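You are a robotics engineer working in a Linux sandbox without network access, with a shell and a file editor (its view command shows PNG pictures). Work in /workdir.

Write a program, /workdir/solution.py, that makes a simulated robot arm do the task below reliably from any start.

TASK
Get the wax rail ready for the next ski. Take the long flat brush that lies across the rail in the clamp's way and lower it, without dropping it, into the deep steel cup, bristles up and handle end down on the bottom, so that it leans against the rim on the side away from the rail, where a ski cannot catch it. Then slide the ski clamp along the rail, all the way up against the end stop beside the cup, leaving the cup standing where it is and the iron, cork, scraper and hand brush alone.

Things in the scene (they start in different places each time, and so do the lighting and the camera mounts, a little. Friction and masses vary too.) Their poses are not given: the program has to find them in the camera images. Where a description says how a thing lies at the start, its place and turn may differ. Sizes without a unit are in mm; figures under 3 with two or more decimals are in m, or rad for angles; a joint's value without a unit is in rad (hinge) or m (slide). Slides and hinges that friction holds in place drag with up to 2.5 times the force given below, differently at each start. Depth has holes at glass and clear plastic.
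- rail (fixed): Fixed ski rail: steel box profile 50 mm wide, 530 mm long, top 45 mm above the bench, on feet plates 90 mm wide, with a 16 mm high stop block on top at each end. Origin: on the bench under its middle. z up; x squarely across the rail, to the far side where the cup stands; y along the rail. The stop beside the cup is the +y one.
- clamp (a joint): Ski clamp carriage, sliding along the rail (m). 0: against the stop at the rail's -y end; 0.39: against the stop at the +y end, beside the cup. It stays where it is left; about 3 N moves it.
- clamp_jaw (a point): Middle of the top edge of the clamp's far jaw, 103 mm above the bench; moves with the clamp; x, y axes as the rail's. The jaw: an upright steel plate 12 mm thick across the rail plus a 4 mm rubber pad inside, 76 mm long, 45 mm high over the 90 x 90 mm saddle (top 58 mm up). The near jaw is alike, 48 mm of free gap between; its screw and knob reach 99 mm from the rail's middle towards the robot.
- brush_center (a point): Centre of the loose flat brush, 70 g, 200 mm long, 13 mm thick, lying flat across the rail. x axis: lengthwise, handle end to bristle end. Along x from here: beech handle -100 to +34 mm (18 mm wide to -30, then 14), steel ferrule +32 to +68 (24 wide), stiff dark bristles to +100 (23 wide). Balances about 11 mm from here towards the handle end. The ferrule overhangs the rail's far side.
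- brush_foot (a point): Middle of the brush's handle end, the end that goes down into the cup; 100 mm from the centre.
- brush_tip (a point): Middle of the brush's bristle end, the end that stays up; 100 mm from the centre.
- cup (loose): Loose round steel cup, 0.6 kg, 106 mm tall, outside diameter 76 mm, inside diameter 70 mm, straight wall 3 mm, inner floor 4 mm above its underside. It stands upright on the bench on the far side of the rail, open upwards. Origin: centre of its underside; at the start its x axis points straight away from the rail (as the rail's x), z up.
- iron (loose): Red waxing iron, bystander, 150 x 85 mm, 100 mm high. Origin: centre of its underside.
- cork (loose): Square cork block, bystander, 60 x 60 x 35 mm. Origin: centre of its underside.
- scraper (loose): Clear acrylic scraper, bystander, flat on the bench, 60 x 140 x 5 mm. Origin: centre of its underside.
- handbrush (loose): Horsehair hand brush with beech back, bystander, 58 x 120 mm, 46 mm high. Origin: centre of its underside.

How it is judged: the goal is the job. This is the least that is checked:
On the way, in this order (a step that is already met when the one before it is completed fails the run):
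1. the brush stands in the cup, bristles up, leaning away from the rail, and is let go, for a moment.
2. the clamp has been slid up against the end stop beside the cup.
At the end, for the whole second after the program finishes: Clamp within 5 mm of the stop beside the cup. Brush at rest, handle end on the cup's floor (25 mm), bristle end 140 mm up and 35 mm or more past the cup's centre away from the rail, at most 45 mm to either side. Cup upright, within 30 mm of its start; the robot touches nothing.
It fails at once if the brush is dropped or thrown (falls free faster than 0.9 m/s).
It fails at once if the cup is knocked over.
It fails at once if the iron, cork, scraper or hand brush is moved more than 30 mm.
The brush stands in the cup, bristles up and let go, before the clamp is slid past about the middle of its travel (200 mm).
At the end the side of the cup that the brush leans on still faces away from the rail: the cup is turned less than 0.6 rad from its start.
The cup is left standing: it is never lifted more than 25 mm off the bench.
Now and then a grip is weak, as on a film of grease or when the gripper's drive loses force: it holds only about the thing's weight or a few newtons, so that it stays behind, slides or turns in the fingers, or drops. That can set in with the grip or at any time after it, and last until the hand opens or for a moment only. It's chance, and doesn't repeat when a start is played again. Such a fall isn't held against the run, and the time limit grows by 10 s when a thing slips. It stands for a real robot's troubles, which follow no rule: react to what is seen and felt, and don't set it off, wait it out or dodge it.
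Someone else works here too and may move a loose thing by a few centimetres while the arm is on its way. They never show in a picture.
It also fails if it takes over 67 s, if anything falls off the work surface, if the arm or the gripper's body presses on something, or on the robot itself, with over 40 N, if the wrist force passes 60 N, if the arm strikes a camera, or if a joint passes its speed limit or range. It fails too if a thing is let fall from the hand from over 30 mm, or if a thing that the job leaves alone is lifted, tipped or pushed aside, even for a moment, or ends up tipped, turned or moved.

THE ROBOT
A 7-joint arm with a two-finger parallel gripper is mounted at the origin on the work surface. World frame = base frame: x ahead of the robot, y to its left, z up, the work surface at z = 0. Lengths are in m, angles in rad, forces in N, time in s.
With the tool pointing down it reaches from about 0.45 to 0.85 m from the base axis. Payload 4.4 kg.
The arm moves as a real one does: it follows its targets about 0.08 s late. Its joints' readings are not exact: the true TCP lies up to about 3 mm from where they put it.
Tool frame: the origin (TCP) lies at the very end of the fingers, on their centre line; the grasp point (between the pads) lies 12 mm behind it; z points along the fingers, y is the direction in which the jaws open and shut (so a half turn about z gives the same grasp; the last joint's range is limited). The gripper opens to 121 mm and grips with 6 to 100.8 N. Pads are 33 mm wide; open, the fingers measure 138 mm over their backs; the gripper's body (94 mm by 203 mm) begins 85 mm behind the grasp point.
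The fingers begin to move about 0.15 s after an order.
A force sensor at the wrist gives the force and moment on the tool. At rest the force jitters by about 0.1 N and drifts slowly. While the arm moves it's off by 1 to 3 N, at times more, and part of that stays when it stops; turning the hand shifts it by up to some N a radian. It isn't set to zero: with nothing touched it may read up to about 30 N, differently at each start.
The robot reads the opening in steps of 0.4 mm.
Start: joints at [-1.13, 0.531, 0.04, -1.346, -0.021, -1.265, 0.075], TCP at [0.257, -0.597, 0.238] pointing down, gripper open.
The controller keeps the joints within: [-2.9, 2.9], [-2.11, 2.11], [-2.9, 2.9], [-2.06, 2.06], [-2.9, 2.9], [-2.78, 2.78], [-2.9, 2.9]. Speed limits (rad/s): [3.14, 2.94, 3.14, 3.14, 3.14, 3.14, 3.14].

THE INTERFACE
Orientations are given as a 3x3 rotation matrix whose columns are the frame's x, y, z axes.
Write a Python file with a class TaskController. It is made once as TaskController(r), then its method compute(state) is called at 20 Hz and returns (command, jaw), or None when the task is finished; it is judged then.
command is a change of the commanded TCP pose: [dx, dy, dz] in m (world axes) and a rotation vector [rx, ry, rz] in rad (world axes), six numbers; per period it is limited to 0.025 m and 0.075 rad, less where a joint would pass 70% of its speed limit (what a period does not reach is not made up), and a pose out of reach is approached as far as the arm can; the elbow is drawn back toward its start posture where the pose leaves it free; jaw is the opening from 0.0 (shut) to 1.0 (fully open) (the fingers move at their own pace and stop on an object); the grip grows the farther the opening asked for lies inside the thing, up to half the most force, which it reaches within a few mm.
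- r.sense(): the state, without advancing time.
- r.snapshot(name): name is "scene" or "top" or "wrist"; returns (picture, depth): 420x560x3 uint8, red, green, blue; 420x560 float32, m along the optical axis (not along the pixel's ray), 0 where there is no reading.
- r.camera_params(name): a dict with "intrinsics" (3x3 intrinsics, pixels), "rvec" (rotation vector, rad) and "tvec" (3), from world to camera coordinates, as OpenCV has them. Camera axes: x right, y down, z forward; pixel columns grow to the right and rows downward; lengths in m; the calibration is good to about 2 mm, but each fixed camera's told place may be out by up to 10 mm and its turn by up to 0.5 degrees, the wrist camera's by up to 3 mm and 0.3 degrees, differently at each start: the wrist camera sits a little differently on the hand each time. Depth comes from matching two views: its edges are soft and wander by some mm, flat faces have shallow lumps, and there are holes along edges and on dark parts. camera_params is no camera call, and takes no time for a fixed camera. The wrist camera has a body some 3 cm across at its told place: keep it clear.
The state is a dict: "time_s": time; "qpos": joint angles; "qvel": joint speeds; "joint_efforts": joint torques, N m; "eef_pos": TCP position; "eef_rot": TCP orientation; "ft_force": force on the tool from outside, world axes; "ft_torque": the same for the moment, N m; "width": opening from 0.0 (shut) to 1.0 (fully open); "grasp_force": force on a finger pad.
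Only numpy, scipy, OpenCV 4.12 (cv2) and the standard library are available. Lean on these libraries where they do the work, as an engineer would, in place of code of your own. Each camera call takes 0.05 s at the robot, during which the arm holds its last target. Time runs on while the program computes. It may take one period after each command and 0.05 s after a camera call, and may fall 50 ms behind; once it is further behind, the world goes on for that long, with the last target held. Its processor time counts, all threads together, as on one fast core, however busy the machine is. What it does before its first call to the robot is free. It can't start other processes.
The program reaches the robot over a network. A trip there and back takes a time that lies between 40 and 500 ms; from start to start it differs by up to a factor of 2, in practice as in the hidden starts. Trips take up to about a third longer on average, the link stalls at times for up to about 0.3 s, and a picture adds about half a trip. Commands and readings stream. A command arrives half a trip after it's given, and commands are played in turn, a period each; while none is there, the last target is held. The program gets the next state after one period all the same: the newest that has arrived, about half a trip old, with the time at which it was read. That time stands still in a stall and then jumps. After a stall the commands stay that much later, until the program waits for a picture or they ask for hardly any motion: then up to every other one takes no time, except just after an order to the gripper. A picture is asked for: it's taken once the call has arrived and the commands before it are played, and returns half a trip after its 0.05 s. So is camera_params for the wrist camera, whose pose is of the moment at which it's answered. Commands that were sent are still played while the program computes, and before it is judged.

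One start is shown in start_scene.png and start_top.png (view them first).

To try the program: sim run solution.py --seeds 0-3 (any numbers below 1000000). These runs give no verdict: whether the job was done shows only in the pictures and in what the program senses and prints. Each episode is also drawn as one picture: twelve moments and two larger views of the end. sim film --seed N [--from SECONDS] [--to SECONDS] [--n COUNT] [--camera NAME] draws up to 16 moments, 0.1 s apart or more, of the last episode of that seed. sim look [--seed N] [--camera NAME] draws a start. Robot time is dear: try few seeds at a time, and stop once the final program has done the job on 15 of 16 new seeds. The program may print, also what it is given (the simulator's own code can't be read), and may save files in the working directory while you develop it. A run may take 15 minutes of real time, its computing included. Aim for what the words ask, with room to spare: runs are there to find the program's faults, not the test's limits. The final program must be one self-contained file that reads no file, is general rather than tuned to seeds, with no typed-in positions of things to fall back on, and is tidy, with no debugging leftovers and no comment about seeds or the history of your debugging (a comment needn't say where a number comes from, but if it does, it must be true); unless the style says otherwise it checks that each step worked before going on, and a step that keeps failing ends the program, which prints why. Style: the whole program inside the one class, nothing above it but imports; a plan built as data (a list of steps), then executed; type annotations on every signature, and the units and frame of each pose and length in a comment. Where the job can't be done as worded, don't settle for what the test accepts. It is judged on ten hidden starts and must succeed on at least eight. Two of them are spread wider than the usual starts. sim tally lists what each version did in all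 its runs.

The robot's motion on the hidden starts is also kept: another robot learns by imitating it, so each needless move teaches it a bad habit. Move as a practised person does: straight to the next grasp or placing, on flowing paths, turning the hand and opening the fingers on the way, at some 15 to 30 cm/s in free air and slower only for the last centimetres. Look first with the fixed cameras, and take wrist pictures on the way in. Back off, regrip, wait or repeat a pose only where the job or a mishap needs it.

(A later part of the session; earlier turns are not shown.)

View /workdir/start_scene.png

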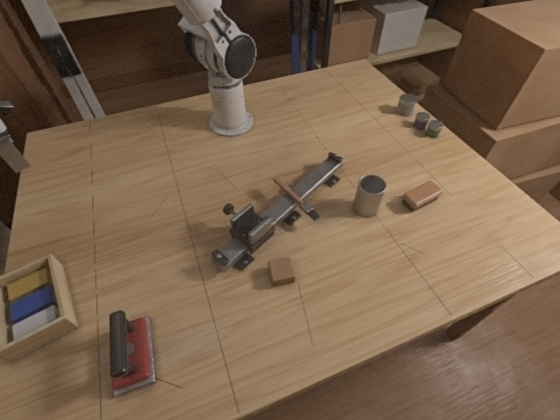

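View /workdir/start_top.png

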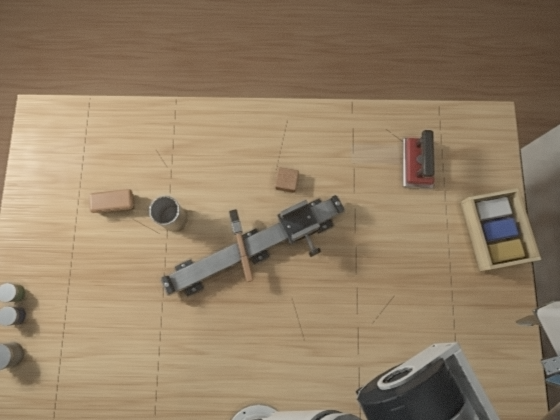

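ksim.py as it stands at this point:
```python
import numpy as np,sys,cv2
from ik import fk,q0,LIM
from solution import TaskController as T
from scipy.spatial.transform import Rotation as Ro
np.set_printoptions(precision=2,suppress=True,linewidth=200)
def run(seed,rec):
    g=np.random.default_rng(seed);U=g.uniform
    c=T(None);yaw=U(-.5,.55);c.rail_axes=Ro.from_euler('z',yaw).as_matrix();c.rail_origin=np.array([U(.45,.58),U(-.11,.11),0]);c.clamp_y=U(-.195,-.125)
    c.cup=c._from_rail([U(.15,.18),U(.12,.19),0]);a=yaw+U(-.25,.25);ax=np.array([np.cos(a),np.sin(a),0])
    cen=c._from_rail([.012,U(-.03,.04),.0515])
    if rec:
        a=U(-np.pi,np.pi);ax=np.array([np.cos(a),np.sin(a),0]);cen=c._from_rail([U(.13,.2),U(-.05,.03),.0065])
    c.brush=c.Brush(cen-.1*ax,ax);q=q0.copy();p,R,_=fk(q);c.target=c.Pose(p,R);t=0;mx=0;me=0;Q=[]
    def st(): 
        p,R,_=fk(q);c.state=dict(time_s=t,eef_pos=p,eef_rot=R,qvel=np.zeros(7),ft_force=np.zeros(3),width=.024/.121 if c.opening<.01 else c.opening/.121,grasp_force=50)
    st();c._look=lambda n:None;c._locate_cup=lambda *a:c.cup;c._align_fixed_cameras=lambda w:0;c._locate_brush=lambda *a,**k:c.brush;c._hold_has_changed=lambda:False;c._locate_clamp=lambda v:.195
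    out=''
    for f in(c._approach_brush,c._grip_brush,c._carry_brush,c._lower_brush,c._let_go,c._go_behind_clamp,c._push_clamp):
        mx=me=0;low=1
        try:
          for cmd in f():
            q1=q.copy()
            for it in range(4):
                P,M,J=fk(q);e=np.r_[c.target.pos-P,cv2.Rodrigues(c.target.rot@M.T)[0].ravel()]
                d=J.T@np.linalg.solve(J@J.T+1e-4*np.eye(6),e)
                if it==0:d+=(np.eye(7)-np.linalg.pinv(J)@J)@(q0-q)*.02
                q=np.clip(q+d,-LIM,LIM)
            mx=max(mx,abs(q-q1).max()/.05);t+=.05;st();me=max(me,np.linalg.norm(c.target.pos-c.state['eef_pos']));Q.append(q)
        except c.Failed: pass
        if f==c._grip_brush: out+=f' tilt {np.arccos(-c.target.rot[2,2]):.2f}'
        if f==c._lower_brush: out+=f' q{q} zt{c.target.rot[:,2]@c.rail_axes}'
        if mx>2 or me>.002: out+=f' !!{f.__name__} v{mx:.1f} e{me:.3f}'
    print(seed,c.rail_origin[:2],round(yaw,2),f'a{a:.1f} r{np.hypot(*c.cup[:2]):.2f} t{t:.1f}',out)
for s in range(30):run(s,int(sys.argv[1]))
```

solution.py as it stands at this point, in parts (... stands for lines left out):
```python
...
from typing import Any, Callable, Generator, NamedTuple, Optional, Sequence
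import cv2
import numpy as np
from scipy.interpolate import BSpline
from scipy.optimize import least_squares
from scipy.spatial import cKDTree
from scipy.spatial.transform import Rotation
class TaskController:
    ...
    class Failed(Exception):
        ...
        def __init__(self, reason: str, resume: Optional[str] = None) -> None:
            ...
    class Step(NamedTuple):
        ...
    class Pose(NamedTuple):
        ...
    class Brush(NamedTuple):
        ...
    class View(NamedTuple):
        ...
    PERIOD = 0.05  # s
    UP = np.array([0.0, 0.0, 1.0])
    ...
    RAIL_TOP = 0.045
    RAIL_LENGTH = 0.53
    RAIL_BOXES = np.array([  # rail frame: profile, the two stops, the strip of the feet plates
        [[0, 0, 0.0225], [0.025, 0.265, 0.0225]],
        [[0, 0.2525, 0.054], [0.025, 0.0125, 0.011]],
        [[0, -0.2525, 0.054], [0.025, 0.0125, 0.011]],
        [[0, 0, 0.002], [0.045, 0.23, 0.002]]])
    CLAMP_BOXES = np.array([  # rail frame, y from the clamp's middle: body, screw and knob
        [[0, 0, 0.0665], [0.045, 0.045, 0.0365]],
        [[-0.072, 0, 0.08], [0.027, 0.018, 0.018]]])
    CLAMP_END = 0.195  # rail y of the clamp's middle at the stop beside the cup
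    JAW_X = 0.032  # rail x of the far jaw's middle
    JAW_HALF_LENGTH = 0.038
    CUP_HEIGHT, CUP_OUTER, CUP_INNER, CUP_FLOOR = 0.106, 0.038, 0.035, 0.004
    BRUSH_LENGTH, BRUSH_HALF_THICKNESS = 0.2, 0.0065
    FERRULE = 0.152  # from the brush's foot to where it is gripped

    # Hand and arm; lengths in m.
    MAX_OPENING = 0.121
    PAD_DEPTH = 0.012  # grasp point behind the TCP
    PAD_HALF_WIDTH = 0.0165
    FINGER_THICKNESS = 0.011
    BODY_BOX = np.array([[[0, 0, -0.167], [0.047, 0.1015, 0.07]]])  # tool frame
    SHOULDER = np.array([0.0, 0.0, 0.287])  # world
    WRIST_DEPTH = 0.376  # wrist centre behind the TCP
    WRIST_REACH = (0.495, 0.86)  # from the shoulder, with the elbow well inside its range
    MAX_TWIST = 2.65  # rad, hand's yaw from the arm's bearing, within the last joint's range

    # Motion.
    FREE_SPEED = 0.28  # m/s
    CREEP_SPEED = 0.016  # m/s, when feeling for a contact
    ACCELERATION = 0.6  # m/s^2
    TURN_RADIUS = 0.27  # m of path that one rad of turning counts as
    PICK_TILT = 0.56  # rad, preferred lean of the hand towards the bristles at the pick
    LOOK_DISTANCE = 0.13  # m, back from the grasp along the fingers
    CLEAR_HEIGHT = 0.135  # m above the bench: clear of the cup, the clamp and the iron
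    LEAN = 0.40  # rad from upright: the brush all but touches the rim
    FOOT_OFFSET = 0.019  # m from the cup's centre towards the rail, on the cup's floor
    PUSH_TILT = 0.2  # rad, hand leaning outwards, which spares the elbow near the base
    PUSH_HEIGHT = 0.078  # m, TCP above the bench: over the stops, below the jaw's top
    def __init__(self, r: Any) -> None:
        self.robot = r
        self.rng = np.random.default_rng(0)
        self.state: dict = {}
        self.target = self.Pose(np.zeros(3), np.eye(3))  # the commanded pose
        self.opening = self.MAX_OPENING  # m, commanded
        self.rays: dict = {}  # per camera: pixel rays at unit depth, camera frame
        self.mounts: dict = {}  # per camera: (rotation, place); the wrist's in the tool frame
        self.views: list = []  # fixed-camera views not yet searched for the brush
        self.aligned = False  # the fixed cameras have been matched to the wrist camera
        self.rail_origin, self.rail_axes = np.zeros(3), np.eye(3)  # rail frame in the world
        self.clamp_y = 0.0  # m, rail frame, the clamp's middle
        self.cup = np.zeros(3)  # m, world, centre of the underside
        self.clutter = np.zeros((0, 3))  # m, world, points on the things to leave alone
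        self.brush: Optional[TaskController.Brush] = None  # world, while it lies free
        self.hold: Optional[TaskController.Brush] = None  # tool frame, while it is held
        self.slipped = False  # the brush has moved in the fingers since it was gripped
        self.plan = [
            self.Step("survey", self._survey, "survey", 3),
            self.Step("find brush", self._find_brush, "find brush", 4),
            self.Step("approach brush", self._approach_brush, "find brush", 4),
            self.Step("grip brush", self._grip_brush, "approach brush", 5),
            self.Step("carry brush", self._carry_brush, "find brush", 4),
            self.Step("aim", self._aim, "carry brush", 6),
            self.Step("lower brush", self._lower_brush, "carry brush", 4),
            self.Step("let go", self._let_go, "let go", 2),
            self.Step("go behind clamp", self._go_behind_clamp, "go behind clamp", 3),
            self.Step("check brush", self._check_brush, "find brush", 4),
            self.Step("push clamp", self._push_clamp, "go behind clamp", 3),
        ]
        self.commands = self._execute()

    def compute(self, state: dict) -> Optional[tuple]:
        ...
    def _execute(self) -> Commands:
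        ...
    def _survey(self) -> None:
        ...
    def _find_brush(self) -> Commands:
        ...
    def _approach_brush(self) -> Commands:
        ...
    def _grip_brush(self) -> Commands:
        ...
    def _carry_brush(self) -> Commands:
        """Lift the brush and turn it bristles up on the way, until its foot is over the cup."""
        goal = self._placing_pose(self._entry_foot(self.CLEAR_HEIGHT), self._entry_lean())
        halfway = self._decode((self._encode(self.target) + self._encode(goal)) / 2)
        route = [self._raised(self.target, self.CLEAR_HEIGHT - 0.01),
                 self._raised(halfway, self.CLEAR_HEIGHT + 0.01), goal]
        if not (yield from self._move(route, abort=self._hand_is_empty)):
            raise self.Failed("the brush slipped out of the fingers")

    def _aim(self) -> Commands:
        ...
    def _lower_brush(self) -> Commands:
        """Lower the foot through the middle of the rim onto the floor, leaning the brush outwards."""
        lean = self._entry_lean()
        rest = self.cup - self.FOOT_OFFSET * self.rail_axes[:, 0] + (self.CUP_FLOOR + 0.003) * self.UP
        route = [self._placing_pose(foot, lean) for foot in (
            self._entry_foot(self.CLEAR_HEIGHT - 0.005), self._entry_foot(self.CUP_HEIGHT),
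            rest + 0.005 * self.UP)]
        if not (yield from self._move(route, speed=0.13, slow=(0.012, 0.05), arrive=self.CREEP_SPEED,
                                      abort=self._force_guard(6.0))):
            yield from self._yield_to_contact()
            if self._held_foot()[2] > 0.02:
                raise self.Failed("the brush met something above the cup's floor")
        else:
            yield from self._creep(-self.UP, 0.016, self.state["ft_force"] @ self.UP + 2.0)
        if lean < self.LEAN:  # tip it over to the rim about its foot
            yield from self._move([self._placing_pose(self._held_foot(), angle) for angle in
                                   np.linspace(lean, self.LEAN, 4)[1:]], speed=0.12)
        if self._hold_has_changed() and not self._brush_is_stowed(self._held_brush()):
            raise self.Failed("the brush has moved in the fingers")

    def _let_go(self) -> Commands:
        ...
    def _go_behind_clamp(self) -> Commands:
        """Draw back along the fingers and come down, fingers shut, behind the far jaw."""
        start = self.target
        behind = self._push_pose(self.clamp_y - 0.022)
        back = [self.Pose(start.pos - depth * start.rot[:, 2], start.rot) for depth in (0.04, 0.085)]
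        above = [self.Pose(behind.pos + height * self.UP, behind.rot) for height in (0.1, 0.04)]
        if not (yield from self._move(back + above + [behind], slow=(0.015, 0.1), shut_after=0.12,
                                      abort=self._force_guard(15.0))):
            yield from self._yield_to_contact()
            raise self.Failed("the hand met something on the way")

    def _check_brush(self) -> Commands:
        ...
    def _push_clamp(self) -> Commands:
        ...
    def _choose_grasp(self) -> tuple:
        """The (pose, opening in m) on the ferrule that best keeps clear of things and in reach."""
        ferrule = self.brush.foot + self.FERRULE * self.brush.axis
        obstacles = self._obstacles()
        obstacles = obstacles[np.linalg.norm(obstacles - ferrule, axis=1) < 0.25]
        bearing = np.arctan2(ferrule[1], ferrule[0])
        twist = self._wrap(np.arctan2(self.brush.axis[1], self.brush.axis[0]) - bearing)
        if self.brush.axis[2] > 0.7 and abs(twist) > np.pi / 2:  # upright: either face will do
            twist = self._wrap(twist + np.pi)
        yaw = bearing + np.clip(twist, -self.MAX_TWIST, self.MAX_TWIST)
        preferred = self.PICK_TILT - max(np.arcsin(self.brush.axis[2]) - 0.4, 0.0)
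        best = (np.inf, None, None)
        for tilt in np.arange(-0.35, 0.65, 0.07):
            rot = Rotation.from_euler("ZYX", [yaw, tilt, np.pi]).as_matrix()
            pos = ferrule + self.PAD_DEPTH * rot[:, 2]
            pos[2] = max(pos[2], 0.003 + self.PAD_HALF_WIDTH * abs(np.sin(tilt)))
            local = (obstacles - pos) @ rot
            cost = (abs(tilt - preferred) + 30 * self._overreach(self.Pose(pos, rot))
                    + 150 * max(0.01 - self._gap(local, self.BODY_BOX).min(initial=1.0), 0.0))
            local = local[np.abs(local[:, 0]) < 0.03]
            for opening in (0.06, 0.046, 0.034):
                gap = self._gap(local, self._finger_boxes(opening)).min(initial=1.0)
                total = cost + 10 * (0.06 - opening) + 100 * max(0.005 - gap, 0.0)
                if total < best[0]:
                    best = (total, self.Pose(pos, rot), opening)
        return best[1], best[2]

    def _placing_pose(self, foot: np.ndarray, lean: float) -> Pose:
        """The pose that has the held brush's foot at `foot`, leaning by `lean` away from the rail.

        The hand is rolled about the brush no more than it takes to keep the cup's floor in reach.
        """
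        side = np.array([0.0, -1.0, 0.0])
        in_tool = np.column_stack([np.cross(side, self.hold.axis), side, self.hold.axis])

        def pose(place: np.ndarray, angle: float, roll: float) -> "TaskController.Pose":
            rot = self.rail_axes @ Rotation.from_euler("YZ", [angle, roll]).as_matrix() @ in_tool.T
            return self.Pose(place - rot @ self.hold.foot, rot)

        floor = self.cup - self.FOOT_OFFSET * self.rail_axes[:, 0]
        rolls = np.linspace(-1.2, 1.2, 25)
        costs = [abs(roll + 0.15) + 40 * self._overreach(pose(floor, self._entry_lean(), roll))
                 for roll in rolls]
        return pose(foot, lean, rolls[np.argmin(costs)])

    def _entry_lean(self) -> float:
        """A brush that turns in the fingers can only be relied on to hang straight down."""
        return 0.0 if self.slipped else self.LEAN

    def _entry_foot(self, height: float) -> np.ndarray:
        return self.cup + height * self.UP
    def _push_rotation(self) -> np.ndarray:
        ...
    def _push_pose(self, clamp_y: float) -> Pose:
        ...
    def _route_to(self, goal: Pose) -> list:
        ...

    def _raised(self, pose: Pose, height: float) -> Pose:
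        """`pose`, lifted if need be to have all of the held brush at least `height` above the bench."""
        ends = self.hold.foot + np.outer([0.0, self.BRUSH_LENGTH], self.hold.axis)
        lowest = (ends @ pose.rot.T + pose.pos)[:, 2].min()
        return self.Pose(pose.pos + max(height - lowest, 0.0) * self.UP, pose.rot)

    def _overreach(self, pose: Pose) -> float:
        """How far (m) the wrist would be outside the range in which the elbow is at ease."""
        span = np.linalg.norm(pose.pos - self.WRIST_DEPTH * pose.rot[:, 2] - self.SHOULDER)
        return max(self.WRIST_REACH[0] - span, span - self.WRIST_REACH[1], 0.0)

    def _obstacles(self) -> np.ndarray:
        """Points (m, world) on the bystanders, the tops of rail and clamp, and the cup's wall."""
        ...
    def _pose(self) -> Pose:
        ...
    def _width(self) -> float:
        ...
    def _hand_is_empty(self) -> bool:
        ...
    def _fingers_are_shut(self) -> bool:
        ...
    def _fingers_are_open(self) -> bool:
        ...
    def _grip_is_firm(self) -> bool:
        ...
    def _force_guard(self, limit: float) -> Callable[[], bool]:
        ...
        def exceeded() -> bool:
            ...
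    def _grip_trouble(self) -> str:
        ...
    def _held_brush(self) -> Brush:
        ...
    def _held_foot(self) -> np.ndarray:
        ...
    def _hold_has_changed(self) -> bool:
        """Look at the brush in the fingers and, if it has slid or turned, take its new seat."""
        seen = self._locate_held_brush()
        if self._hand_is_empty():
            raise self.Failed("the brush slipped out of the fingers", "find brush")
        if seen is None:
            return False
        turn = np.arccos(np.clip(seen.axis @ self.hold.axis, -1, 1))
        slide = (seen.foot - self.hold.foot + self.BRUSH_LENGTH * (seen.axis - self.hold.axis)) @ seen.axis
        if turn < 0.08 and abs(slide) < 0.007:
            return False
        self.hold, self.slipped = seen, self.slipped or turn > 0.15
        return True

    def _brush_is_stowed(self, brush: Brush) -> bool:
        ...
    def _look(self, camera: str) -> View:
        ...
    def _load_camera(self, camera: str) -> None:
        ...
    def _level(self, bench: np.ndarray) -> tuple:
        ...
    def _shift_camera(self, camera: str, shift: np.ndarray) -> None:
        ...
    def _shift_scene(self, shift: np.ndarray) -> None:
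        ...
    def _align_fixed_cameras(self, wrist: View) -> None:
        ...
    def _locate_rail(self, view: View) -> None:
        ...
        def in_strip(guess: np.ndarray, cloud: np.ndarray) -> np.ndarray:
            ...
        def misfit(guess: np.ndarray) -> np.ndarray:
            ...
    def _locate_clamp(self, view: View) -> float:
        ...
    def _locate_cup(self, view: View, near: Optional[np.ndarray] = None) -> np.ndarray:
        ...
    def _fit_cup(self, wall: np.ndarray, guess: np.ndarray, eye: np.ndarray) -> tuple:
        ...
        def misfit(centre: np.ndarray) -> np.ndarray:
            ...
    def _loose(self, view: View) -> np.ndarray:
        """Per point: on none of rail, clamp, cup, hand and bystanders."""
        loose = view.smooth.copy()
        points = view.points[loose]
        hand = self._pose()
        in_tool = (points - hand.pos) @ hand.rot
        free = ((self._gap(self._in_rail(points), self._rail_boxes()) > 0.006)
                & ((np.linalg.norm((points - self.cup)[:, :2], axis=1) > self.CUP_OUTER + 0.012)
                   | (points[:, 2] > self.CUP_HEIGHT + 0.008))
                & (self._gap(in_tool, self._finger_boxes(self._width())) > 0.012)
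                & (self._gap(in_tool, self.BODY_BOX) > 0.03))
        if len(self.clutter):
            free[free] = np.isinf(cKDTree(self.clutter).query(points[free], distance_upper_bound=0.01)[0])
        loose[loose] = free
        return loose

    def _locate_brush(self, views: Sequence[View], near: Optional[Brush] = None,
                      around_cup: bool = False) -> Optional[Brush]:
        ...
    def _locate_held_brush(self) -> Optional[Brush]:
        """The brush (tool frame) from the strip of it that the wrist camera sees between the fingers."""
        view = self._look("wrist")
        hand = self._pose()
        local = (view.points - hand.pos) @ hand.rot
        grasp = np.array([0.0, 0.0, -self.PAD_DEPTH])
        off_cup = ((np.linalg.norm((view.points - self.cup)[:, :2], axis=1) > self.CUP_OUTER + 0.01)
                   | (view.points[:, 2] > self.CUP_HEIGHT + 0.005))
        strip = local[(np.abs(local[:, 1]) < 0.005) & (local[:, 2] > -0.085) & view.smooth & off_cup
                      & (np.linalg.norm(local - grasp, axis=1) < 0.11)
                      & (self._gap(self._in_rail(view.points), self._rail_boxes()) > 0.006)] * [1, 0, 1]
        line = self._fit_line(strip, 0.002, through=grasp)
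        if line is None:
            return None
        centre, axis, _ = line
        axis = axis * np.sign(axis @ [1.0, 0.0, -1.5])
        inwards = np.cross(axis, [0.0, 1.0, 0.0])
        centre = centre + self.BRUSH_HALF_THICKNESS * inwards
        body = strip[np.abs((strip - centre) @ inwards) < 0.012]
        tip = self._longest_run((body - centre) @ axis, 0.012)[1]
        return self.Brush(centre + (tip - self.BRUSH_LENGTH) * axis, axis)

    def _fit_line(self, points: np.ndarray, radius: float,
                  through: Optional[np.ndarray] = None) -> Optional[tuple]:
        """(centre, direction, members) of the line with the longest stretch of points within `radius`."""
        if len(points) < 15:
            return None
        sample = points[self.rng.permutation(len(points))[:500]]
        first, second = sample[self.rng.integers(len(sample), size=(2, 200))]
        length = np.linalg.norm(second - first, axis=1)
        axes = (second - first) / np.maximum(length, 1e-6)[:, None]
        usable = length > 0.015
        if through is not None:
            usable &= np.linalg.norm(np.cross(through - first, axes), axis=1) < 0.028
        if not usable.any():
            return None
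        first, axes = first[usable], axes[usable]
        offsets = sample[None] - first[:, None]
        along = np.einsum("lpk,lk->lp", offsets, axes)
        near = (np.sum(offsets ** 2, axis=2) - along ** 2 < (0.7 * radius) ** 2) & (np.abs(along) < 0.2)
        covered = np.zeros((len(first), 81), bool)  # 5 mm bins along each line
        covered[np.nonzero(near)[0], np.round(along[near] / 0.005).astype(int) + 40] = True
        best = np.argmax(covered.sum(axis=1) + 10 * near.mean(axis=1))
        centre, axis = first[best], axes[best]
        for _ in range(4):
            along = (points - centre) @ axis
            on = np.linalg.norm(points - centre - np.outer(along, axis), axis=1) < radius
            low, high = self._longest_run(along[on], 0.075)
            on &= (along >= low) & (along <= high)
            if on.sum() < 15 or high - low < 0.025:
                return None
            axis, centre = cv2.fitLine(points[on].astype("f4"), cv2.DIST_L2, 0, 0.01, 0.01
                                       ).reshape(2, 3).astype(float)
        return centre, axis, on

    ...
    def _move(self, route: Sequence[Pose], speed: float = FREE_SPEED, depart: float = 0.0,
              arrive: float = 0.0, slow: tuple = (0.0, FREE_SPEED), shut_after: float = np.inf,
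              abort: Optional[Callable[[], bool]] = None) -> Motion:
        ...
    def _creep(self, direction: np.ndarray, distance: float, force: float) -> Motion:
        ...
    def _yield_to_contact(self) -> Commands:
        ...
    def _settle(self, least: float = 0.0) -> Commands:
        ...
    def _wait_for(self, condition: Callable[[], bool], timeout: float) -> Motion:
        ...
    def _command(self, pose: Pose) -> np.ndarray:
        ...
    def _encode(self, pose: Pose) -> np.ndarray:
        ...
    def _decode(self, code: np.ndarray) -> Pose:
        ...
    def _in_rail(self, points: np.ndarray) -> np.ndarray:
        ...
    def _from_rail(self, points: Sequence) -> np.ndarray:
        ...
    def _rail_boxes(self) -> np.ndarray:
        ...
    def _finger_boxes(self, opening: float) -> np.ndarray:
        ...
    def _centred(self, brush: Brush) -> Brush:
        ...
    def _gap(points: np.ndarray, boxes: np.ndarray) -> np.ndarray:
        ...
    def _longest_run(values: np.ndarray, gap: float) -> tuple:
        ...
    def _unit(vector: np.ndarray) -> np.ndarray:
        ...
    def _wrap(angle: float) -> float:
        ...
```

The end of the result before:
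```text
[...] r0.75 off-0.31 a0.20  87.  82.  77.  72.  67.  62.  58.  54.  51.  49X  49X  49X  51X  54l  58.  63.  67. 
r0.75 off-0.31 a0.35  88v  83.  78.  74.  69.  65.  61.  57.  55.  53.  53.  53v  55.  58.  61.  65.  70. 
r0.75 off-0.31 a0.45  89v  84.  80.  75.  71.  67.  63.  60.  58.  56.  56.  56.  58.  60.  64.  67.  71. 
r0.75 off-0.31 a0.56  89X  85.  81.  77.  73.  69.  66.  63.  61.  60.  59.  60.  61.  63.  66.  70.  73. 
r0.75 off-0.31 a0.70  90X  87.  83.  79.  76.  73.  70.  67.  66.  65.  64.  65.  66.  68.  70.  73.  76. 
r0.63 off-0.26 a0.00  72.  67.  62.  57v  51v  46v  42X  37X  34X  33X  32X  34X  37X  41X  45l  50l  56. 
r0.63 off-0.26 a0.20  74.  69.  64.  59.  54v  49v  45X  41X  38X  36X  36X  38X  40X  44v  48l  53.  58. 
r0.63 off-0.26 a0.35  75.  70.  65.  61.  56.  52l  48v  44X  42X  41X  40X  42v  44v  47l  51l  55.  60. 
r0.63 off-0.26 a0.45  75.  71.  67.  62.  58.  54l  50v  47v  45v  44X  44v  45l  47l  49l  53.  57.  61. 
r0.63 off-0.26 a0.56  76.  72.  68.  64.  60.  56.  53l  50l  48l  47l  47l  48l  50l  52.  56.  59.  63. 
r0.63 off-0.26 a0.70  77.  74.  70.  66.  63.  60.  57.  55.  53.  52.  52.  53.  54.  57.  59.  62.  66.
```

```bash
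cd /workdir; export OMP_NUM_THREADS=1 OPENBLAS_NUM_THREADS=1; cat > ed.py <<'E'
def edit(*pairs):
    s=open('/workdir/solution.py').read()
    for a,b in pairs:
        if isinstance(a,tuple):
            i=s.index(a[0]);j=s.index(a[1],i);s=s[:i]+b+s[j:]
        else:
            assert s.count(a)==1,(s.count(a),a); s=s.replace(a,b)
    open('/workdir/solution.py','w').write(s)
E
python3 - <<'E'
from ed import edit
edit(
(('    def _placing_pose(','    def _entry_lean'),'''    def _choose_roll(self) -> float:
        """The least roll (rad) about the held brush that keeps the cup's floor in easy reach."""
        obstacles = self._obstacles()
        obstacles = obstacles[obstacles[:, 2] > 0.04]

        def cost(roll: float) -> float:
            poses = [self._placing_pose(self._rest_foot(), lean, roll) for lean in (self._entry_lean(), self.LEAN)]
            gap = self._gap((obstacles - poses[1].pos) @ poses[1].rot, self.ARM_END_BOXES).min()
            return (abs(roll) + 40 * max(self._overreach(pose, self.PLACING_REACH) for pose in poses)
                    + 60 * max(0.02 - gap, 0.0))

        return min(np.linspace(-1.2, 1.2, 25), key=cost)

    def _placing_pose(self, foot: np.ndarray, lean: float, roll: float) -> Pose:
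        """The pose that has the held brush's foot at `foot`, leaning away from the rail.

        lean: rad from upright; roll: rad about the brush, from having the jaws' axis along the rail.
        """
        side = np.array([0.0, -1.0, 0.0])
        in_tool = np.column_stack([np.cross(side, self.hold.axis), side, self.hold.axis])
        rot = self.rail_axes @ Rotation.from_euler("YZ", [lean, roll]).as_matrix() @ in_tool.T
        return self.Pose(foot - rot @ self.hold.foot, rot)

    def _rest_foot(self) -> np.ndarray:
        """Where the foot's middle is when its lower edge stands on the cup's floor; m, world."""
        return self.cup - self.FOOT_OFFSET * self.rail_axes[:, 0] + (self.CUP_FLOOR + 0.003) * self.UP

'''),
('''        goal = self._placing_pose(self._entry_foot(self.CLEAR_HEIGHT), self._entry_lean())
''','''        self.roll = self._choose_roll()
        goal = self._placing_pose(self._entry_foot(self.CLEAR_HEIGHT), self._entry_lean(), self.roll)
'''),
('''        rest = self.cup - self.FOOT_OFFSET * self.rail_axes[:, 0] + (self.CUP_FLOOR + 0.003) * self.UP
        route = [self._placing_pose(foot, lean) for''','''        route = [self._placing_pose(foot, lean, self.roll) for'''),
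("rest + 0.005 * self.UP","self._rest_foot() + 0.005 * self.UP"),
("self._placing_pose(self._held_foot(), angle) for","self._placing_pose(self._held_foot(), angle, self.roll) for"),
("        self.slipped = False  # the","        self.roll = 0.0  # rad, of the hand about the brush while placing it\n        self.slipped = False  # the"),
('''    def _overreach(self, pose: Pose) -> float:
        """How far (m) the wrist would be outside the range in which the elbow is at ease."""''','''    def _overreach(self, pose: Pose, reach: tuple) -> float:
        """How far (m) the wrist's distance from the shoulder would be outside `reach`."""'''),
("max(self.WRIST_REACH[0] - span, span - self.WRIST_REACH[1], 0.0)","max(reach[0] - span, span - reach[1], 0.0)"),
("    WRIST_REACH = (0.495, 0.86)  # from the shoulder, with the elbow well inside its range\n",
"    PICKING_REACH = (0.51, 0.87)  # wrist from the shoulder, with the elbow inside its range\n    PLACING_REACH = (0.57, 0.85)  # the same with the hand pointing outwards, which needs more room\n"),
('''    BODY_BOX = np.array([[[0, 0, -0.167], [0.047, 0.1015, 0.07]]])  # tool frame
''','''    ARM_END_BOXES = np.array([  # tool frame: the gripper's body, the wrist
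        [[0, 0, -0.167], [0.047, 0.1015, 0.07]],
        [[0, 0, -0.35], [0.1, 0.1, 0.1]]])
'''),
("self._gap(local, self.BODY_BOX)","self._gap(local, self.ARM_END_BOXES)"),
("self._gap(in_tool, self.BODY_BOX)","self._gap(in_tool, self.ARM_END_BOXES)"),
('''            cost = (abs(tilt - preferred) + 30 * self._overreach(self.Pose(pos, rot))
''','''            overreach = max(self._overreach(self.Pose(pos - back * rot[:, 2], rot), self.PICKING_REACH)
                            for back in (0.0, self.LOOK_DISTANCE))
            cost = (abs(tilt - preferred) + 30 * overreach
'''),
("PICK_TILT = 0.56","PICK_TILT = 0.63"),
(("        centre, axis, _ = line\n        axis = axis * np.sign","    def _fit_line"),'''        centre, axis, _ = line
        axis = axis * np.sign(axis @ [1.0, 0.0, -1.5])
        inwards = np.cross(axis, [0.0, 1.0, 0.0])
        along, depth = ((strip - centre) @ np.column_stack([axis, inwards])).T
        tip = self._longest_run(along[np.abs(depth - 0.005) < 0.012], 0.012)[1]
        face = (np.abs(depth) < 0.0025) & (along < tip - 0.004)
        depth = depth - self.BRISTLE_STEP * (along > tip - self.BRISTLE_LENGTH)
        if face.sum() < 15:
            return None
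        slope, offset = np.polyfit(along[face] - tip, depth[face], 1)
        tip = centre + tip * axis + (offset + self.BRUSH_HALF_THICKNESS) * inwards
        axis = self._unit(axis + slope * inwards)
        return self.Brush(tip - self.BRUSH_LENGTH * axis, axis)

'''),
("    FERRULE = 0.152","    BRISTLE_LENGTH, BRISTLE_STEP = 0.033, 0.001  # the bristles' face lies a step below the ferrule's\n    FERRULE = 0.152"),
("turn < 0.08 and","turn < 0.06 and"),
)
E
sed -i "s/c.robot.d=pics\['stop'\].*/c.robot.d=pics['end'];print(c._locate_clamp(c._look('scene')),c._in_rail(log[455][0]['eef_pos']))/" off.py; python3 off.py | tail -22; python3 ksim.py 0;python3 ksim.py 1
```

```text
rail [0.5034 0.1046 0.    ] 0.43 cl -0.1296 cup [0.1717 0.1177 0.    ] br [0.0067 0.0349 0.0485] [ 0.9913 -0.1314  0.    ] tilt 0.28 0.06 [0.515 0.022 0.009]
rail [ 0.4712 -0.0741  0.    ] -0.213 cl -0.1373 cup [0.1763 0.1802 0.    ] br [0.0146 0.0264 0.0481] [0.9997 0.0248 0.    ] tilt 0.63 0.06 [0.152 0.024 0.011]
look0 True [-0.0098  0.0085  0.    ] [0.6719 0.0733 0.    ] Brush(foot=array([ 0.3907, -0.029 ,  0.051 ]), axis=array([ 0.9847, -0.1743, -0.    ])) 0.028805148000000003
look True [-0.      0.0015  0.    ] [0.6714 0.074  0.    ] Brush(foot=array([ 0.3906, -0.0287,  0.0509]), axis=array([ 0.9851, -0.1722, -0.    ])) 0.027072243000000107
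pre True [ 0.0007 -0.0013  0.    ] [0.6722 0.0727 0.    ] Brush(foot=array([ 0.3914, -0.0297,  0.0507]), axis=array([ 0.9859, -0.1671, -0.    ])) 0.028288480000000504
Brush(foot=array([-0.1544, -0.    ,  0.0368]), axis=array([ 0.9511,  0.    , -0.3089]))
closed Brush(foot=array([-0.1548,  0.    ,  0.0342]), axis=array([ 0.9509,  0.    , -0.3094])) [0.672  0.0733 0.    ] 0.058231219999999695
lift Brush(foot=array([-0.1548,  0.    ,  0.0343]), axis=array([ 0.9506,  0.    , -0.3104])) [0.6727 0.0728 0.    ] 0.05810438399999995
over Brush(foot=array([-0.1554,  0.    ,  0.033 ]), axis=array([ 0.9528,  0.    , -0.3035])) [0.6718 0.0728 0.    ] 0.05576572500000054
in Brush(foot=array([-0.1554,  0.    ,  0.0341]), axis=array([ 0.951 ,  0.    , -0.3092])) [0.6725 0.0728 0.    ] 0.05433853200000005
down Brush(foot=array([-0.1586,  0.    ,  0.0211]), axis=array([ 0.974 ,  0.    , -0.2264])) [0.6722 0.0741 0.    ] 0.05574124199999986
back [0.6722 0.0735 0.    ] None
back [0.6722 0.0735 0.    ] (array([-0.0289, -0.0207, -0.0004]), array([0.0668, 0.0033, 0.1736]))
back [0.6722 0.0735 0.    ] (array([-0.0279, -0.0194,  0.0026]), array([0.0685, 0.0032, 0.1764]))
back [0.6722 0.0735 0.    ] (array([-0.0342, -0.0048,  0.0075]), array([0.0683, 0.0037, 0.1791]))
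[-0.0023  0.0003  0.    ]
cl [0.6695 0.0738 0.    ] None
cl [0.6695 0.0738 0.    ] (array([-0.0399, -0.0115,  0.0049]), array([0.0669, 0.0018, 0.1735]))
cl [0.6695 0.0738 0.    ] (array([-0.0397, -0.0077,  0.0109]), array([0.0706, 0.0007, 0.1775]))
cl [0.6695 0.0738 0.    ] None
[0. 0. 0.]
0.1711818229295315 [0.0449 0.1224 0.0803]
0 [ 0.49 -0.1 ] 0.17 a0.2 r0.64 t17.2  tilt 0.63 q[-0.66  0.56  0.85 -1.91  0.26 -0.49 -0.84] zt[ 0.38  0.46 -0.8 ]
1 [ 0.57 -0.08] 0.04 a0.2 r0.73 t16.7  tilt 0.35 q[ 0.14  0.64  0.27 -2.01 -1.84 -0.74  2.21] zt[ 0.66 -0.37 -0.65] !!_go_behind_clamp v2.5 e0.026
2 [0.49 0.07] -0.23 a-0.4 r0.72 t17.5  tilt 0.63 q[ 0.54  0.63 -0.14 -1.76 -0.66 -0.4   1.23] zt[ 0.51 -0.   -0.86]
3 [0.48 0.07] -0.41 a-0.4 r0.70 t16.8  tilt 0.63 q[ 0.51  0.62 -0.17 -1.79 -0.7  -0.44  1.4 ] zt[ 0.51 -0.   -0.86]
4 [0.52 0.1 ] 0.49 a0.6 r0.67 t17.9  tilt 0.56 q[ 0.53  0.56  0.3  -1.99 -1.4  -0.71  1.84] zt[ 0.48 -0.41 -0.78]
5 [0.56 0.  ] 0.35 a0.3 r0.68 t17.1  tilt 0.42 q[-0.74  0.71  1.09 -1.95  0.24 -0.32 -0.95] zt[ 0.54  0.52 -0.67]
6 [ 0.49 -0.03] 0.07 a0.2 r0.68 t17.2  tilt 0.63 q[ 0.49  0.57 -0.18 -1.89 -0.6  -0.24  0.94] zt[ 0.51 -0.08 -0.86]
7 [0.57 0.06] 0.16 a-0.1 r0.74 t17.6  tilt 0.42 q[ 0.94  0.82 -0.59 -1.79 -0.21  0.02  0.78] zt[ 0.68 -0.09 -0.73]
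8 [ 0.58 -0.04] -0.16 a-0.2 r0.78 t16.7  tilt 0.42 q[ 0.55  0.79 -0.46 -1.72 -0.1   0.    0.58] zt[ 0.68 -0.   -0.73]
9 [0.49 0.02] 0.41 a0.6 r0.63 t17.2  tilt 0.49 q[-0.66  0.73  1.11 -1.94  0.28 -0.52 -1.07] zt[ 0.38  0.63 -0.67]
10 [0.48 0.07] 0.5 a0.6 r0.62 t17.4  tilt 0.28 q[-0.8   0.96  1.27 -1.93  0.27 -0.56 -1.26] zt[ 0.44  0.75 -0.49]
11 [0.51 0.02] -0.37 a-0.6 r0.74 t17.5  tilt 0.63 q[ 0.47  0.68 -0.17 -1.67 -0.59 -0.45  1.21] zt[ 0.51 -0.   -0.86]
12 [ 0.57 -0.07] -0.24 a-0.2 r0.76 t16.9  tilt 0.42 q[ 0.52  0.78 -0.49 -1.76 -0.07  0.02  0.59] zt[ 0.68 -0.   -0.73]
13 [0.56 0.07] 0.41 a0.5 r0.70 t17.7  tilt 0.42 q[-0.55  0.71  1.09 -1.98  0.14 -0.22 -0.77] zt[ 0.54  0.52 -0.67]
14 [0.5  0.04] 0.37 a0.5 r0.65 t17.4  tilt 0.35 q[ 0.59  0.71  0.36 -1.98 -1.48 -1.19  2.24] zt[ 0.47 -0.67 -0.57] !!_go_behind_clamp v2.0 e0.011
15 [ 0.56 -0.03] 0.23 a0.3 r0.70 t17.2  tilt 0.35 q[-0.86  0.78  1.14 -1.95  0.21 -0.25 -0.95] zt[ 0.58  0.53 -0.62]
16 [ 0.51 -0.09] 0.1 a0.3 r0.66 t16.7  tilt 0.35 q[-1.04  0.79  1.14 -1.96  0.39 -0.35 -1.18] zt[ 0.53  0.61 -0.6 ]
17 [0.47 0.01] 0.39 a0.4 r0.60 t17.1  tilt 0.28 q[-0.89  0.97  1.21 -1.9   0.34 -0.67 -1.37] zt[ 0.37  0.81 -0.46]
18 [ 0.54 -0.05] -0.08 a-0.0 r0.74 t17.2  tilt 0.49 q[ 0.51  0.69 -0.36 -1.8  -0.21 -0.04  0.59] zt[ 0.63 -0.   -0.78]
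19 [ 0.57 -0.05] -0.06 a0.1 r0.75 t17.4  tilt 0.42 q[ 0.72  0.82 -0.59 -1.78 -0.17  0.01  0.74] zt[ 0.68 -0.09 -0.73]
20 [ 0.51 -0.08] -0.21 a-0.4 r0.69 t16.7  tilt 0.28 q[ 0.3   0.71  0.08 -1.96 -1.61 -0.89  2.31] zt[ 0.67 -0.46 -0.58] !!_go_behind_clamp v2.2 e0.013
21 [0.53 0.05] 0.32 a0.3 r0.69 t17.9  tilt 0.49 q[ 0.46  0.57  0.27 -2.01 -1.53 -0.68  1.98] zt[ 0.57 -0.34 -0.75] !!_go_behind_clamp v1.7 e0.010
22 [ 0.48 -0.09] -0.12 a0.1 r0.67 t16.9  tilt 0.49 q[ 0.38  0.6   0.04 -1.96 -1.34 -0.66  1.98] zt[ 0.57 -0.34 -0.75]
23 [ 0.53 -0.08] 0.23 a0.1 r0.67 t17.2  tilt 0.49 q[-0.75  0.66  0.99 -1.92  0.27 -0.38 -0.93] zt[ 0.49  0.5  -0.72]
24 [0.5  0.02] -0.15 a0.0 r0.71 t17.1  tilt 0.63 q[ 0.47  0.61 -0.17 -1.8  -0.55 -0.3   1.  ] zt[ 0.51 -0.   -0.86]
25 [ 0.45 -0.06] -0.33 a-0.1 r0.64 t17.0  tilt 0.28 q[ 0.42  0.73  0.07 -1.92 -1.33 -1.07  2.3 ] zt[ 0.62 -0.54 -0.56] !!_go_behind_clamp v2.0 e0.018
26 [ 0.48 -0.1 ] 0.02 a0.1 r0.66 t16.7  tilt 0.63 q[ 0.41  0.57 -0.08 -1.91 -1.01 -0.5   1.53] zt[ 0.46 -0.31 -0.83]
27 [ 0.49 -0.08] 0.23 a-0.0 r0.64 t17.1  tilt 0.63 q[-0.58  0.52  0.82 -1.95  0.22 -0.42 -0.74] zt[ 0.42  0.39 -0.82]
28 [0.57 0.06] 0.39 a0.6 r0.70 t17.6  tilt 0.28 q[-0.79  0.91  1.26 -1.96  0.14 -0.28 -0.99] zt[ 0.57  0.62 -0.54]
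29 [0.52 0.  ] -0.45 a-0.5 r0.71 t16.8  tilt 0.28 q[ 0.31  0.68  0.07 -1.97 -1.65 -0.79  2.39] zt[ 0.76 -0.19 -0.62] !!_go_behind_clamp v2.2 e0.033
0 [ 0.49 -0.1 ] 0.17 a0.3 r0.64 t17.6  tilt 0.21 q[-1.1   0.98  1.24 -1.96  0.42 -0.49 -1.41] zt[ 0.48  0.77 -0.43]
1 [ 0.57 -0.08] 0.04 a0.3 r0.73 t18.0  tilt 0.35 q[ 1.13  2.01 -1.43 -1.42 -0.09 -0.61  1.76] zt[ 0.6  -0.79  0.12]
2 [0.49 0.07] -0.23 a-1.4 r0.72 t17.9  tilt 0.63 q[ 0.57  0.61 -0.16 -1.78 -0.65 -0.4   1.24] zt[ 0.51 -0.   -0.86]
3 [0.48 0.07] -0.41 a1.5 r0.70 t18.3  tilt 0.07 q[ 0.4   0.8   0.33 -1.96 -1.65 -1.3   2.54] zt[ 0.85 -0.29 -0.44] !!_go_behind_clamp v2.5 e0.075
4 [0.52 0.1 ] 0.49 a2.3 r0.67 t20.3  tilt 0.28 q[ 0.75  1.13  0.35 -1.92 -1.84 -1.9   2.62] zt[ 0.59 -0.81  0.05] !!_go_behind_clamp v3.2 e0.107
5 [0.56 0.  ] 0.35 a-2.8 r0.68 t19.2  tilt 0.49 q[-0.7   0.66  1.03 -1.92  0.23 -0.41 -0.92] zt[ 0.49  0.5  -0.72]
6 [ 0.49 -0.03] 0.07 a1.1 r0.68 t18.1  tilt 0.49 q[ 0.42  0.6   0.18 -1.94 -1.34 -0.8   1.97] zt[ 0.53 -0.42 -0.74]
7 [0.57 0.06] 0.16 a1.9 r0.74 t18.7  tilt 0.49 q[ 0.82  0.71 -0.46 -1.86 -1.13 -0.03  1.59] zt[ 0.63 -0.09 -0.78]
8 [ 0.58 -0.04] -0.16 a-2.5 r0.78 t18.0  tilt 0.14 q[ 1.    1.3  -1.05 -1.66  0.32  0.02  0.84] zt[ 0.82 -0.29 -0.5 ]
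9 [0.49 0.02] 0.41 a-3.0 r0.63 t18.6  tilt 0.21 q[ 1.53  1.27 -0.95 -1.78 -0.51 -0.49  1.79] zt[ 0.48 -0.77 -0.43]
10 [0.48 0.07] 0.5 a-0.5 r0.62 t18.2  tilt 0.35 q[-0.77  0.89  1.21 -1.9   0.28 -0.64 -1.25] zt[ 0.4   0.74 -0.54]
11 [0.51 0.02] -0.37 a2.8 r0.74 t21.1  !!_approach_brush v0.7 e0.034 tilt 0.35 !!_grip_brush v0.6 e0.039 !!_carry_brush v1.3 e0.020 q[ 0.44  0.66  0.02 -1.93 -1.56 -0.63  2.26] zt[ 0.71 -0.09 -0.7 ] !!_go_behind_clamp v1.8 e0.016
12 [ 0.57 -0.07] -0.24 a2.5 r0.76 t20.4  !!_approach_brush v0.7 e0.040 tilt 0.56 !!_grip_brush v0.8 e0.005 q[ 0.34  0.67 -0.25 -1.74 -0.41 -0.21  0.8 ] zt[ 0.57 -0.   -0.82]
13 [0.56 0.07] 0.41 a2.6 r0.70 t19.8  !!_approach_brush v0.7 e0.044 tilt 0.49 q[ 0.39  0.58  0.48 -2.02 -1.52 -0.87  1.98] zt[ 0.53 -0.42 -0.74] !!_go_behind_clamp v1.7 e0.004
14 [0.5  0.04] 0.37 a-0.2 r0.65 t17.8  tilt 0.28 q[ 0.7   0.73  0.25 -2.   -1.51 -1.18  2.32] zt[ 0.51 -0.69 -0.52] !!_go_behind_clamp v2.1 e0.032
15 [ 0.56 -0.03] 0.23 a-0.3 r0.70 t17.9  tilt 0.07 q[-1.1   1.17  1.39 -1.94  0.15 -0.32 -1.2 ] zt[ 0.61  0.72 -0.34]
16 [ 0.51 -0.09] 0.1 a-2.9 r0.66 t18.6  tilt 0.42 q[-0.98  0.71  1.05 -1.92  0.42 -0.45 -1.18] zt[ 0.48  0.59 -0.65]
17 [0.47 0.01] 0.39 a1.5 r0.60 t17.5  tilt 0.21 q[-0.96  1.03  1.27 -1.93  0.33 -0.65 -1.39] zt[ 0.41  0.82 -0.4 ]
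18 [ 0.54 -0.05] -0.08 a-0.2 r0.74 t17.7  tilt 0.21 !!_carry_brush v2.1 e0.000 q[ 0.36  0.72  0.1  -1.97 -1.84 -0.87  2.41] zt[ 0.75 -0.38 -0.54] !!_go_behind_clamp v2.4 e0.041
19 [ 0.57 -0.05] -0.06 a-1.2 r0.75 t18.1  tilt 0.21 q[ 1.08  1.25 -1.03 -1.71 -0.04 -0.06  1.18] zt[ 0.75 -0.38 -0.54]
20 [ 0.51 -0.08] -0.21 a1.2 r0.69 t19.0  tilt 0.28 q[ 0.69  1.41 -0.37 -1.26 -1.12 -1.56  2.18] zt[ 0.43 -0.9   0.12]
21 [0.53 0.05] 0.32 a2.9 r0.69 t21.3  !!_approach_brush v0.7 e0.052 tilt 0.42 !!_grip_brush v0.7 e0.018 !!_carry_brush v1.3 e0.004 q[ 0.5   0.65  0.4  -1.96 -1.48 -1.01  2.1 ] zt[ 0.53 -0.52 -0.67]
22 [ 0.48 -0.09] -0.12 a-2.8 r0.67 t18.1  tilt 0.35 q[ 1.08  1.11 -0.91 -1.7  -0.27 -0.44  1.43] zt[ 0.58 -0.53 -0.62]
23 [ 0.53 -0.08] 0.23 a1.4 r0.67 t17.7  tilt 0.28 q[-1.    0.92  1.23 -1.92  0.3  -0.45 -1.21] zt[ 0.51  0.69 -0.52]
24 [0.5  0.02] -0.15 a1.5 r0.71 t18.6  tilt 0.07 q[ 0.43  0.83  0.3  -1.93 -1.69 -1.3   2.47] zt[ 0.78 -0.48 -0.41] !!_go_behind_clamp v2.4 e0.056
25 [ 0.45 -0.06] -0.33 a-2.4 r0.64 t17.4  tilt 0.42 q[ 0.72  0.76 -0.41 -1.86 -0.95 -0.66  1.95] zt[ 0.58 -0.44 -0.69]
26 [ 0.48 -0.1 ] 0.02 a0.3 r0.66 t17.4  tilt 0.35 q[ 0.46  0.69  0.11 -1.97 -1.43 -0.99  2.22] zt[ 0.53 -0.61 -0.6 ] !!_go_behind_clamp v2.0 e0.009
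27 [ 0.49 -0.08] 0.23 a-1.3 r0.64 t17.8  tilt 0.56 q[ 0.53  0.59  0.09 -1.96 -1.21 -0.82  1.91] zt[ 0.39 -0.55 -0.74]
28 [0.57 0.06] 0.39 a0.2 r0.70 t18.5  tilt 0.07 q[ 0.76  0.9   0.11 -1.89 -1.65 -1.31  2.44] zt[ 0.54 -0.78 -0.31] !!_go_behind_clamp v2.3 e0.014
29 [0.52 0.  ] -0.45 a-3.0 r0.71 t17.8  tilt 0.28 q[ 0.99  1.16 -0.96 -1.66 -0.14 -0.34  1.37] zt[ 0.74 -0.28 -0.61]
```

```bash
cd /workdir; export OMP_NUM_THREADS=1 OPENBLAS_NUM_THREADS=1; python3 - <<'E'
from ed import edit
edit(
(('''        """Draw back along''','''                                      abort=self._force_guard(15.0)'''),'''        """Draw the fingers off the brush and come down, fingers shut, behind the far jaw."""
        start = self.target
        behind = self._push_pose(self.clamp_y - 0.022)
        away = self._unit(0.6 * (self.UP - start.rot[2, 1] * start.rot[:, 1]) - start.rot[:, 2])
        route = [self.Pose(start.pos + length * away, start.rot) for length in (0.035, 0.075)]
        halfway = np.append((start.pos[:2] + behind.pos[:2]) / 2, self.CLEAR_HEIGHT + 0.085)
        route += [self.Pose(place, behind.rot) for place in (
            halfway, behind.pos + 0.09 * self.UP, behind.pos + 0.04 * self.UP, behind.pos)]
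        if not (yield from self._move(route, slow=(0.015, 0.1), shut_after=0.14,
'''),
("return (abs(roll) + 40","return (abs(roll) - 0.25 * roll + 40"),
)
E
sed -i "s/out+=f' !!{f.__name__} v{mx:.1f} e{me:.3f}'/out+=f' !!{f.__name__} v{mx:.1f} e{me:.3f} {q}'/; s/range(30)/range(60)/" ksim.py; python3 ksim.py 0 | grep '!!';echo; python3 ksim.py 1 | grep '!!'
```

```text
20 [ 0.51 -0.08] -0.21 a-0.4 r0.69 t16.9  tilt 0.28 q[ 0.3   0.71  0.08 -1.96 -1.61 -0.89  2.31] zt[ 0.67 -0.46 -0.58] !!_go_behind_clamp v2.3 e0.000 [-0.73  0.65  0.4  -1.63 -0.3  -1.13 -0.01]
22 [ 0.48 -0.09] -0.12 a0.1 r0.67 t16.9  tilt 0.49 q[ 0.38  0.6   0.04 -1.96 -1.34 -0.66  1.98] zt[ 0.57 -0.34 -0.75] !!_go_behind_clamp v2.4 e0.000 [-0.7   0.63  0.35 -1.66 -0.29 -1.1  -0.11]
29 [0.52 0.  ] -0.45 a-0.5 r0.71 t16.9  tilt 0.28 q[ 0.31  0.68  0.07 -1.97 -1.65 -0.79  2.39] zt[ 0.76 -0.19 -0.62] !!_go_behind_clamp v2.3 e0.000 [-0.68  0.52  0.36 -1.86 -0.19 -1.    0.23]
33 [0.52 0.09] -0.03 a0.1 r0.73 t17.5  tilt 0.35 q[ 0.31  0.64  0.31 -1.99 -1.76 -0.75  2.24] zt[ 0.71 -0.19 -0.67] !!_go_behind_clamp v2.6 e0.000 [-0.54  0.63  0.52 -1.69 -0.34 -1.12  0.14]
35 [0.51 0.1 ] -0.15 a-0.2 r0.71 t17.2  tilt 0.28 q[ 0.4   0.68  0.26 -1.99 -1.66 -0.94  2.34] zt[ 0.74 -0.28 -0.61] !!_go_behind_clamp v2.1 e0.000 [-0.48  0.56  0.5  -1.81 -0.27 -1.05  0.28]
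36 [0.5  0.09] -0.31 a-0.3 r0.73 t17.4  tilt 0.28 q[ 0.32  0.67  0.26 -1.98 -1.76 -0.83  2.39] zt[ 0.77 -0.1  -0.63] !!_go_behind_clamp v2.3 e0.000 [-0.58  0.5   0.46 -1.91 -0.22 -0.99  0.31]
38 [0.48 0.05] 0.01 a0.2 r0.68 t17.1  tilt 0.49 q[ 0.4   0.57  0.12 -1.99 -1.45 -0.6   1.99] zt[ 0.59 -0.26 -0.76] !!_go_behind_clamp v2.4 e0.000 [-0.52  0.59  0.44 -1.76 -0.3  -1.07  0.04]
46 [ 0.46 -0.05] 0.45 a0.5 r0.58 t17.1  tilt 0.35 q[-0.93  0.81  1.12 -1.94  0.4  -0.65 -1.4 ] zt[ 0.47  0.67 -0.57] !!_push_clamp v0.5 e0.004 [-0.07  0.32  0.53 -1.98 -0.18 -1.09  0.1 ]
49 [ 0.53 -0.02] -0.12 a0.0 r0.71 t17.2  tilt 0.28 q[ 0.21  0.68  0.26 -2.01 -1.76 -0.91  2.32] zt[ 0.71 -0.37 -0.6 ] !!_go_behind_clamp v2.4 e0.000 [-0.66  0.65  0.49 -1.64 -0.34 -1.14  0.07]
52 [0.52 0.  ] 0.15 a0.1 r0.70 t17.6  tilt 0.49 q[ 0.45  0.58  0.1  -1.98 -1.52 -0.53  1.96] zt[ 0.59 -0.26 -0.76] !!_go_behind_clamp v2.7 e0.000 [-0.57  0.74  0.46 -1.46 -0.39 -1.22 -0.16]

4 [0.52 0.1 ] 0.49 a2.3 r0.67 t20.8  tilt 0.28 q[ 0.75  1.13  0.35 -1.92 -1.84 -1.9   2.62] zt[ 0.59 -0.81  0.05] !!_go_behind_clamp v2.0 e0.019 [-0.4   0.78  0.62 -1.41 -0.52 -1.29 -0.18]
11 [0.51 0.02] -0.37 a2.8 r0.74 t21.1  !!_approach_brush v0.7 e0.034 [-0.08  0.36  0.36 -2.06 -0.72 -0.59 -1.76] tilt 0.35 !!_grip_brush v0.6 e0.039 [ 0.03  0.62  0.05 -2.06 -1.03 -0.28 -1.53] !!_carry_brush v1.3 e0.020 [ 0.55  0.52 -0.12 -1.74 -1.07 -0.66  1.71] q[ 0.44  0.66  0.02 -1.93 -1.56 -0.63  2.26] zt[ 0.71 -0.09 -0.7 ] !!_go_behind_clamp v2.5 e0.000 [-0.64  0.54  0.35 -1.82 -0.2  -1.01  0.16]
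12 [ 0.57 -0.07] -0.24 a2.5 r0.76 t20.4  !!_approach_brush v0.7 e0.040 [ 0.03  0.47  0.07 -2.06 -1.23 -0.43 -1.28] tilt 0.56 !!_grip_brush v0.8 e0.005 [-0.15  0.71  0.14 -2.02 -1.74 -0.41 -0.88] q[ 0.34  0.67 -0.25 -1.74 -0.41 -0.21  0.8 ] zt[ 0.57 -0.   -0.82]
13 [0.56 0.07] 0.41 a2.6 r0.70 t19.1  !!_approach_brush v0.7 e0.044 [ 0.11  0.54  0.58 -1.93 -1.07 -0.86 -1.21] tilt 0.49 q[-0.54  0.66  1.06 -1.95  0.11 -0.32 -0.71] zt[ 0.49  0.5  -0.72]
18 [ 0.54 -0.05] -0.08 a-0.2 r0.74 t17.8  tilt 0.21 !!_carry_brush v2.1 e0.000 [ 0.8   0.69 -0.54 -1.75 -1.26 -0.5   1.91] q[ 0.36  0.72  0.1  -1.97 -1.84 -0.87  2.41] zt[ 0.75 -0.38 -0.54] !!_go_behind_clamp v2.5 e0.000 [-0.69  0.72  0.46 -1.49 -0.37 -1.21 -0.05]
21 [0.53 0.05] 0.32 a2.9 r0.69 t20.4  !!_approach_brush v0.7 e0.052 [ 0.15  0.39  0.27 -2.06 -0.86 -0.52 -1.66] tilt 0.42 !!_grip_brush v0.7 e0.018 [ 0.15  0.65  0.15 -2.06 -1.34 -0.34 -1.26] !!_carry_brush v1.3 e0.003 [-0.62  0.49  1.04 -1.78  0.47 -0.6  -0.95] q[-0.66  0.73  1.14 -1.98  0.23 -0.29 -0.9 ] zt[ 0.48  0.59 -0.65]
30 [ 0.51 -0.09] -0.25 a-0.6 r0.72 t17.5  tilt 0.21 q[ 0.62  0.81 -0.32 -1.89 -1.59 -0.66  2.42] zt[ 0.75 -0.38 -0.54] !!_go_behind_clamp v2.4 e0.000 [-0.69  0.64  0.31 -1.64 -0.24 -1.1  -0.03]
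31 [0.46 0.04] 0.45 a3.0 r0.60 t21.7  tilt 0.35 !!_carry_brush v1.6 e0.021 [ 0.83  0.94  0.17 -1.97 -1.64 -1.89  2.52] q[ 0.82  1.2   0.2  -1.92 -1.6  -1.94  2.73] zt[ 0.45 -0.88  0.18] !!_go_behind_clamp v2.1 e0.034 [-0.44  0.66  0.48 -1.62 -0.42 -1.14 -0.26]
32 [ 0.52 -0.03] -0.33 a2.1 r0.75 t19.1  !!_approach_brush v0.9 e0.055 [ 0.18  0.53  0.3  -2.03 -1.08 -0.92 -0.81] tilt 0.63 q[ 0.33  0.63 -0.06 -1.71 -0.68 -0.43  1.19] zt[ 0.51 -0.   -0.86]
34 [ 0.56 -0.06] -0.5 a0.1 r0.79 t17.7  tilt 0.07 !!_carry_brush v2.1 e0.000 [ 0.88  1.09 -1.07 -1.66 -0.68 -0.07  1.74] q[ 0.92  1.38 -1.1  -1.64  0.27  0.02  1.07] zt[ 0.89 -0.1  -0.45]
38 [0.48 0.05] 0.01 a-0.4 r0.68 t17.6  tilt 0.28 q[ 0.53  0.68  0.16 -2.   -1.58 -0.97  2.32] zt[ 0.67 -0.46 -0.58] !!_go_behind_clamp v2.2 e0.000 [-0.53  0.58  0.45 -1.76 -0.31 -1.07  0.05]
39 [ 0.52 -0.08] 0.03 a2.8 r0.69 t21.2  tilt 0.28 q[ 0.38  1.08  0.34 -1.96 -1.9  -1.81  2.65] zt[ 0.72 -0.69 -0.01] !!_go_behind_clamp v2.2 e0.034 [-0.71  0.73  0.49 -1.48 -0.41 -1.22 -0.14]
40 [0.54 0.1 ] 0.27 a0.6 r0.73 t18.8  tilt 0.14 !!_carry_brush v2.3 e0.000 [ 0.95  0.63 -0.2  -1.82 -1.5  -0.81  2.1 ] q[ 0.54  0.77  0.38 -2.01 -1.85 -1.19  2.42] zt[ 0.75 -0.47 -0.47] !!_go_behind_clamp v2.3 e0.000 [-0.47  0.76  0.59 -1.45 -0.46 -1.27 -0.05]
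45 [0.52 0.06] 0.1 a-0.6 r0.71 t18.0  tilt 0.21 q[ 0.65  0.74  0.12 -1.94 -1.63 -1.    2.36] zt[ 0.71 -0.47 -0.53] !!_go_behind_clamp v2.2 e0.000 [-0.47  0.65  0.48 -1.63 -0.35 -1.15  0.04]
46 [ 0.46 -0.05] 0.45 a0.1 r0.58 t17.8  tilt 0.35 q[-0.95  0.8   1.11 -1.94  0.42 -0.68 -1.42] zt[ 0.47  0.67 -0.57] !!_push_clamp v0.5 e0.004 [-0.07  0.32  0.53 -1.98 -0.18 -1.09  0.1 ]
49 [ 0.53 -0.02] -0.12 a0.1 r0.71 t17.8  tilt 0.00 q[ 0.47  0.88  0.09 -1.93 -1.75 -1.23  2.54] zt[ 0.76 -0.56 -0.32] !!_go_behind_clamp v2.1 e0.000 [-0.64  0.65  0.46 -1.63 -0.33 -1.14  0.05]
54 [ 0.52 -0.09] -0.27 a2.7 r0.70 t20.8  tilt 0.21 q[ 0.24  1.    0.33 -1.97 -1.88 -1.65  2.65] zt[ 0.82 -0.55 -0.12] !!_go_behind_clamp v2.1 e0.017 [-0.79  0.64  0.47 -1.65 -0.33 -1.13  0.07]
58 [ 0.56 -0.06] -0.18 a0.2 r0.76 t18.0  tilt 0.07 !!_carry_brush v2.4 e0.000 [ 0.97  1.08 -1.08 -1.72 -1.04 -0.13  2.01] q[ 1.02  1.44 -1.14 -1.7   0.13  0.    1.19] zt[ 0.82 -0.39 -0.42]
```

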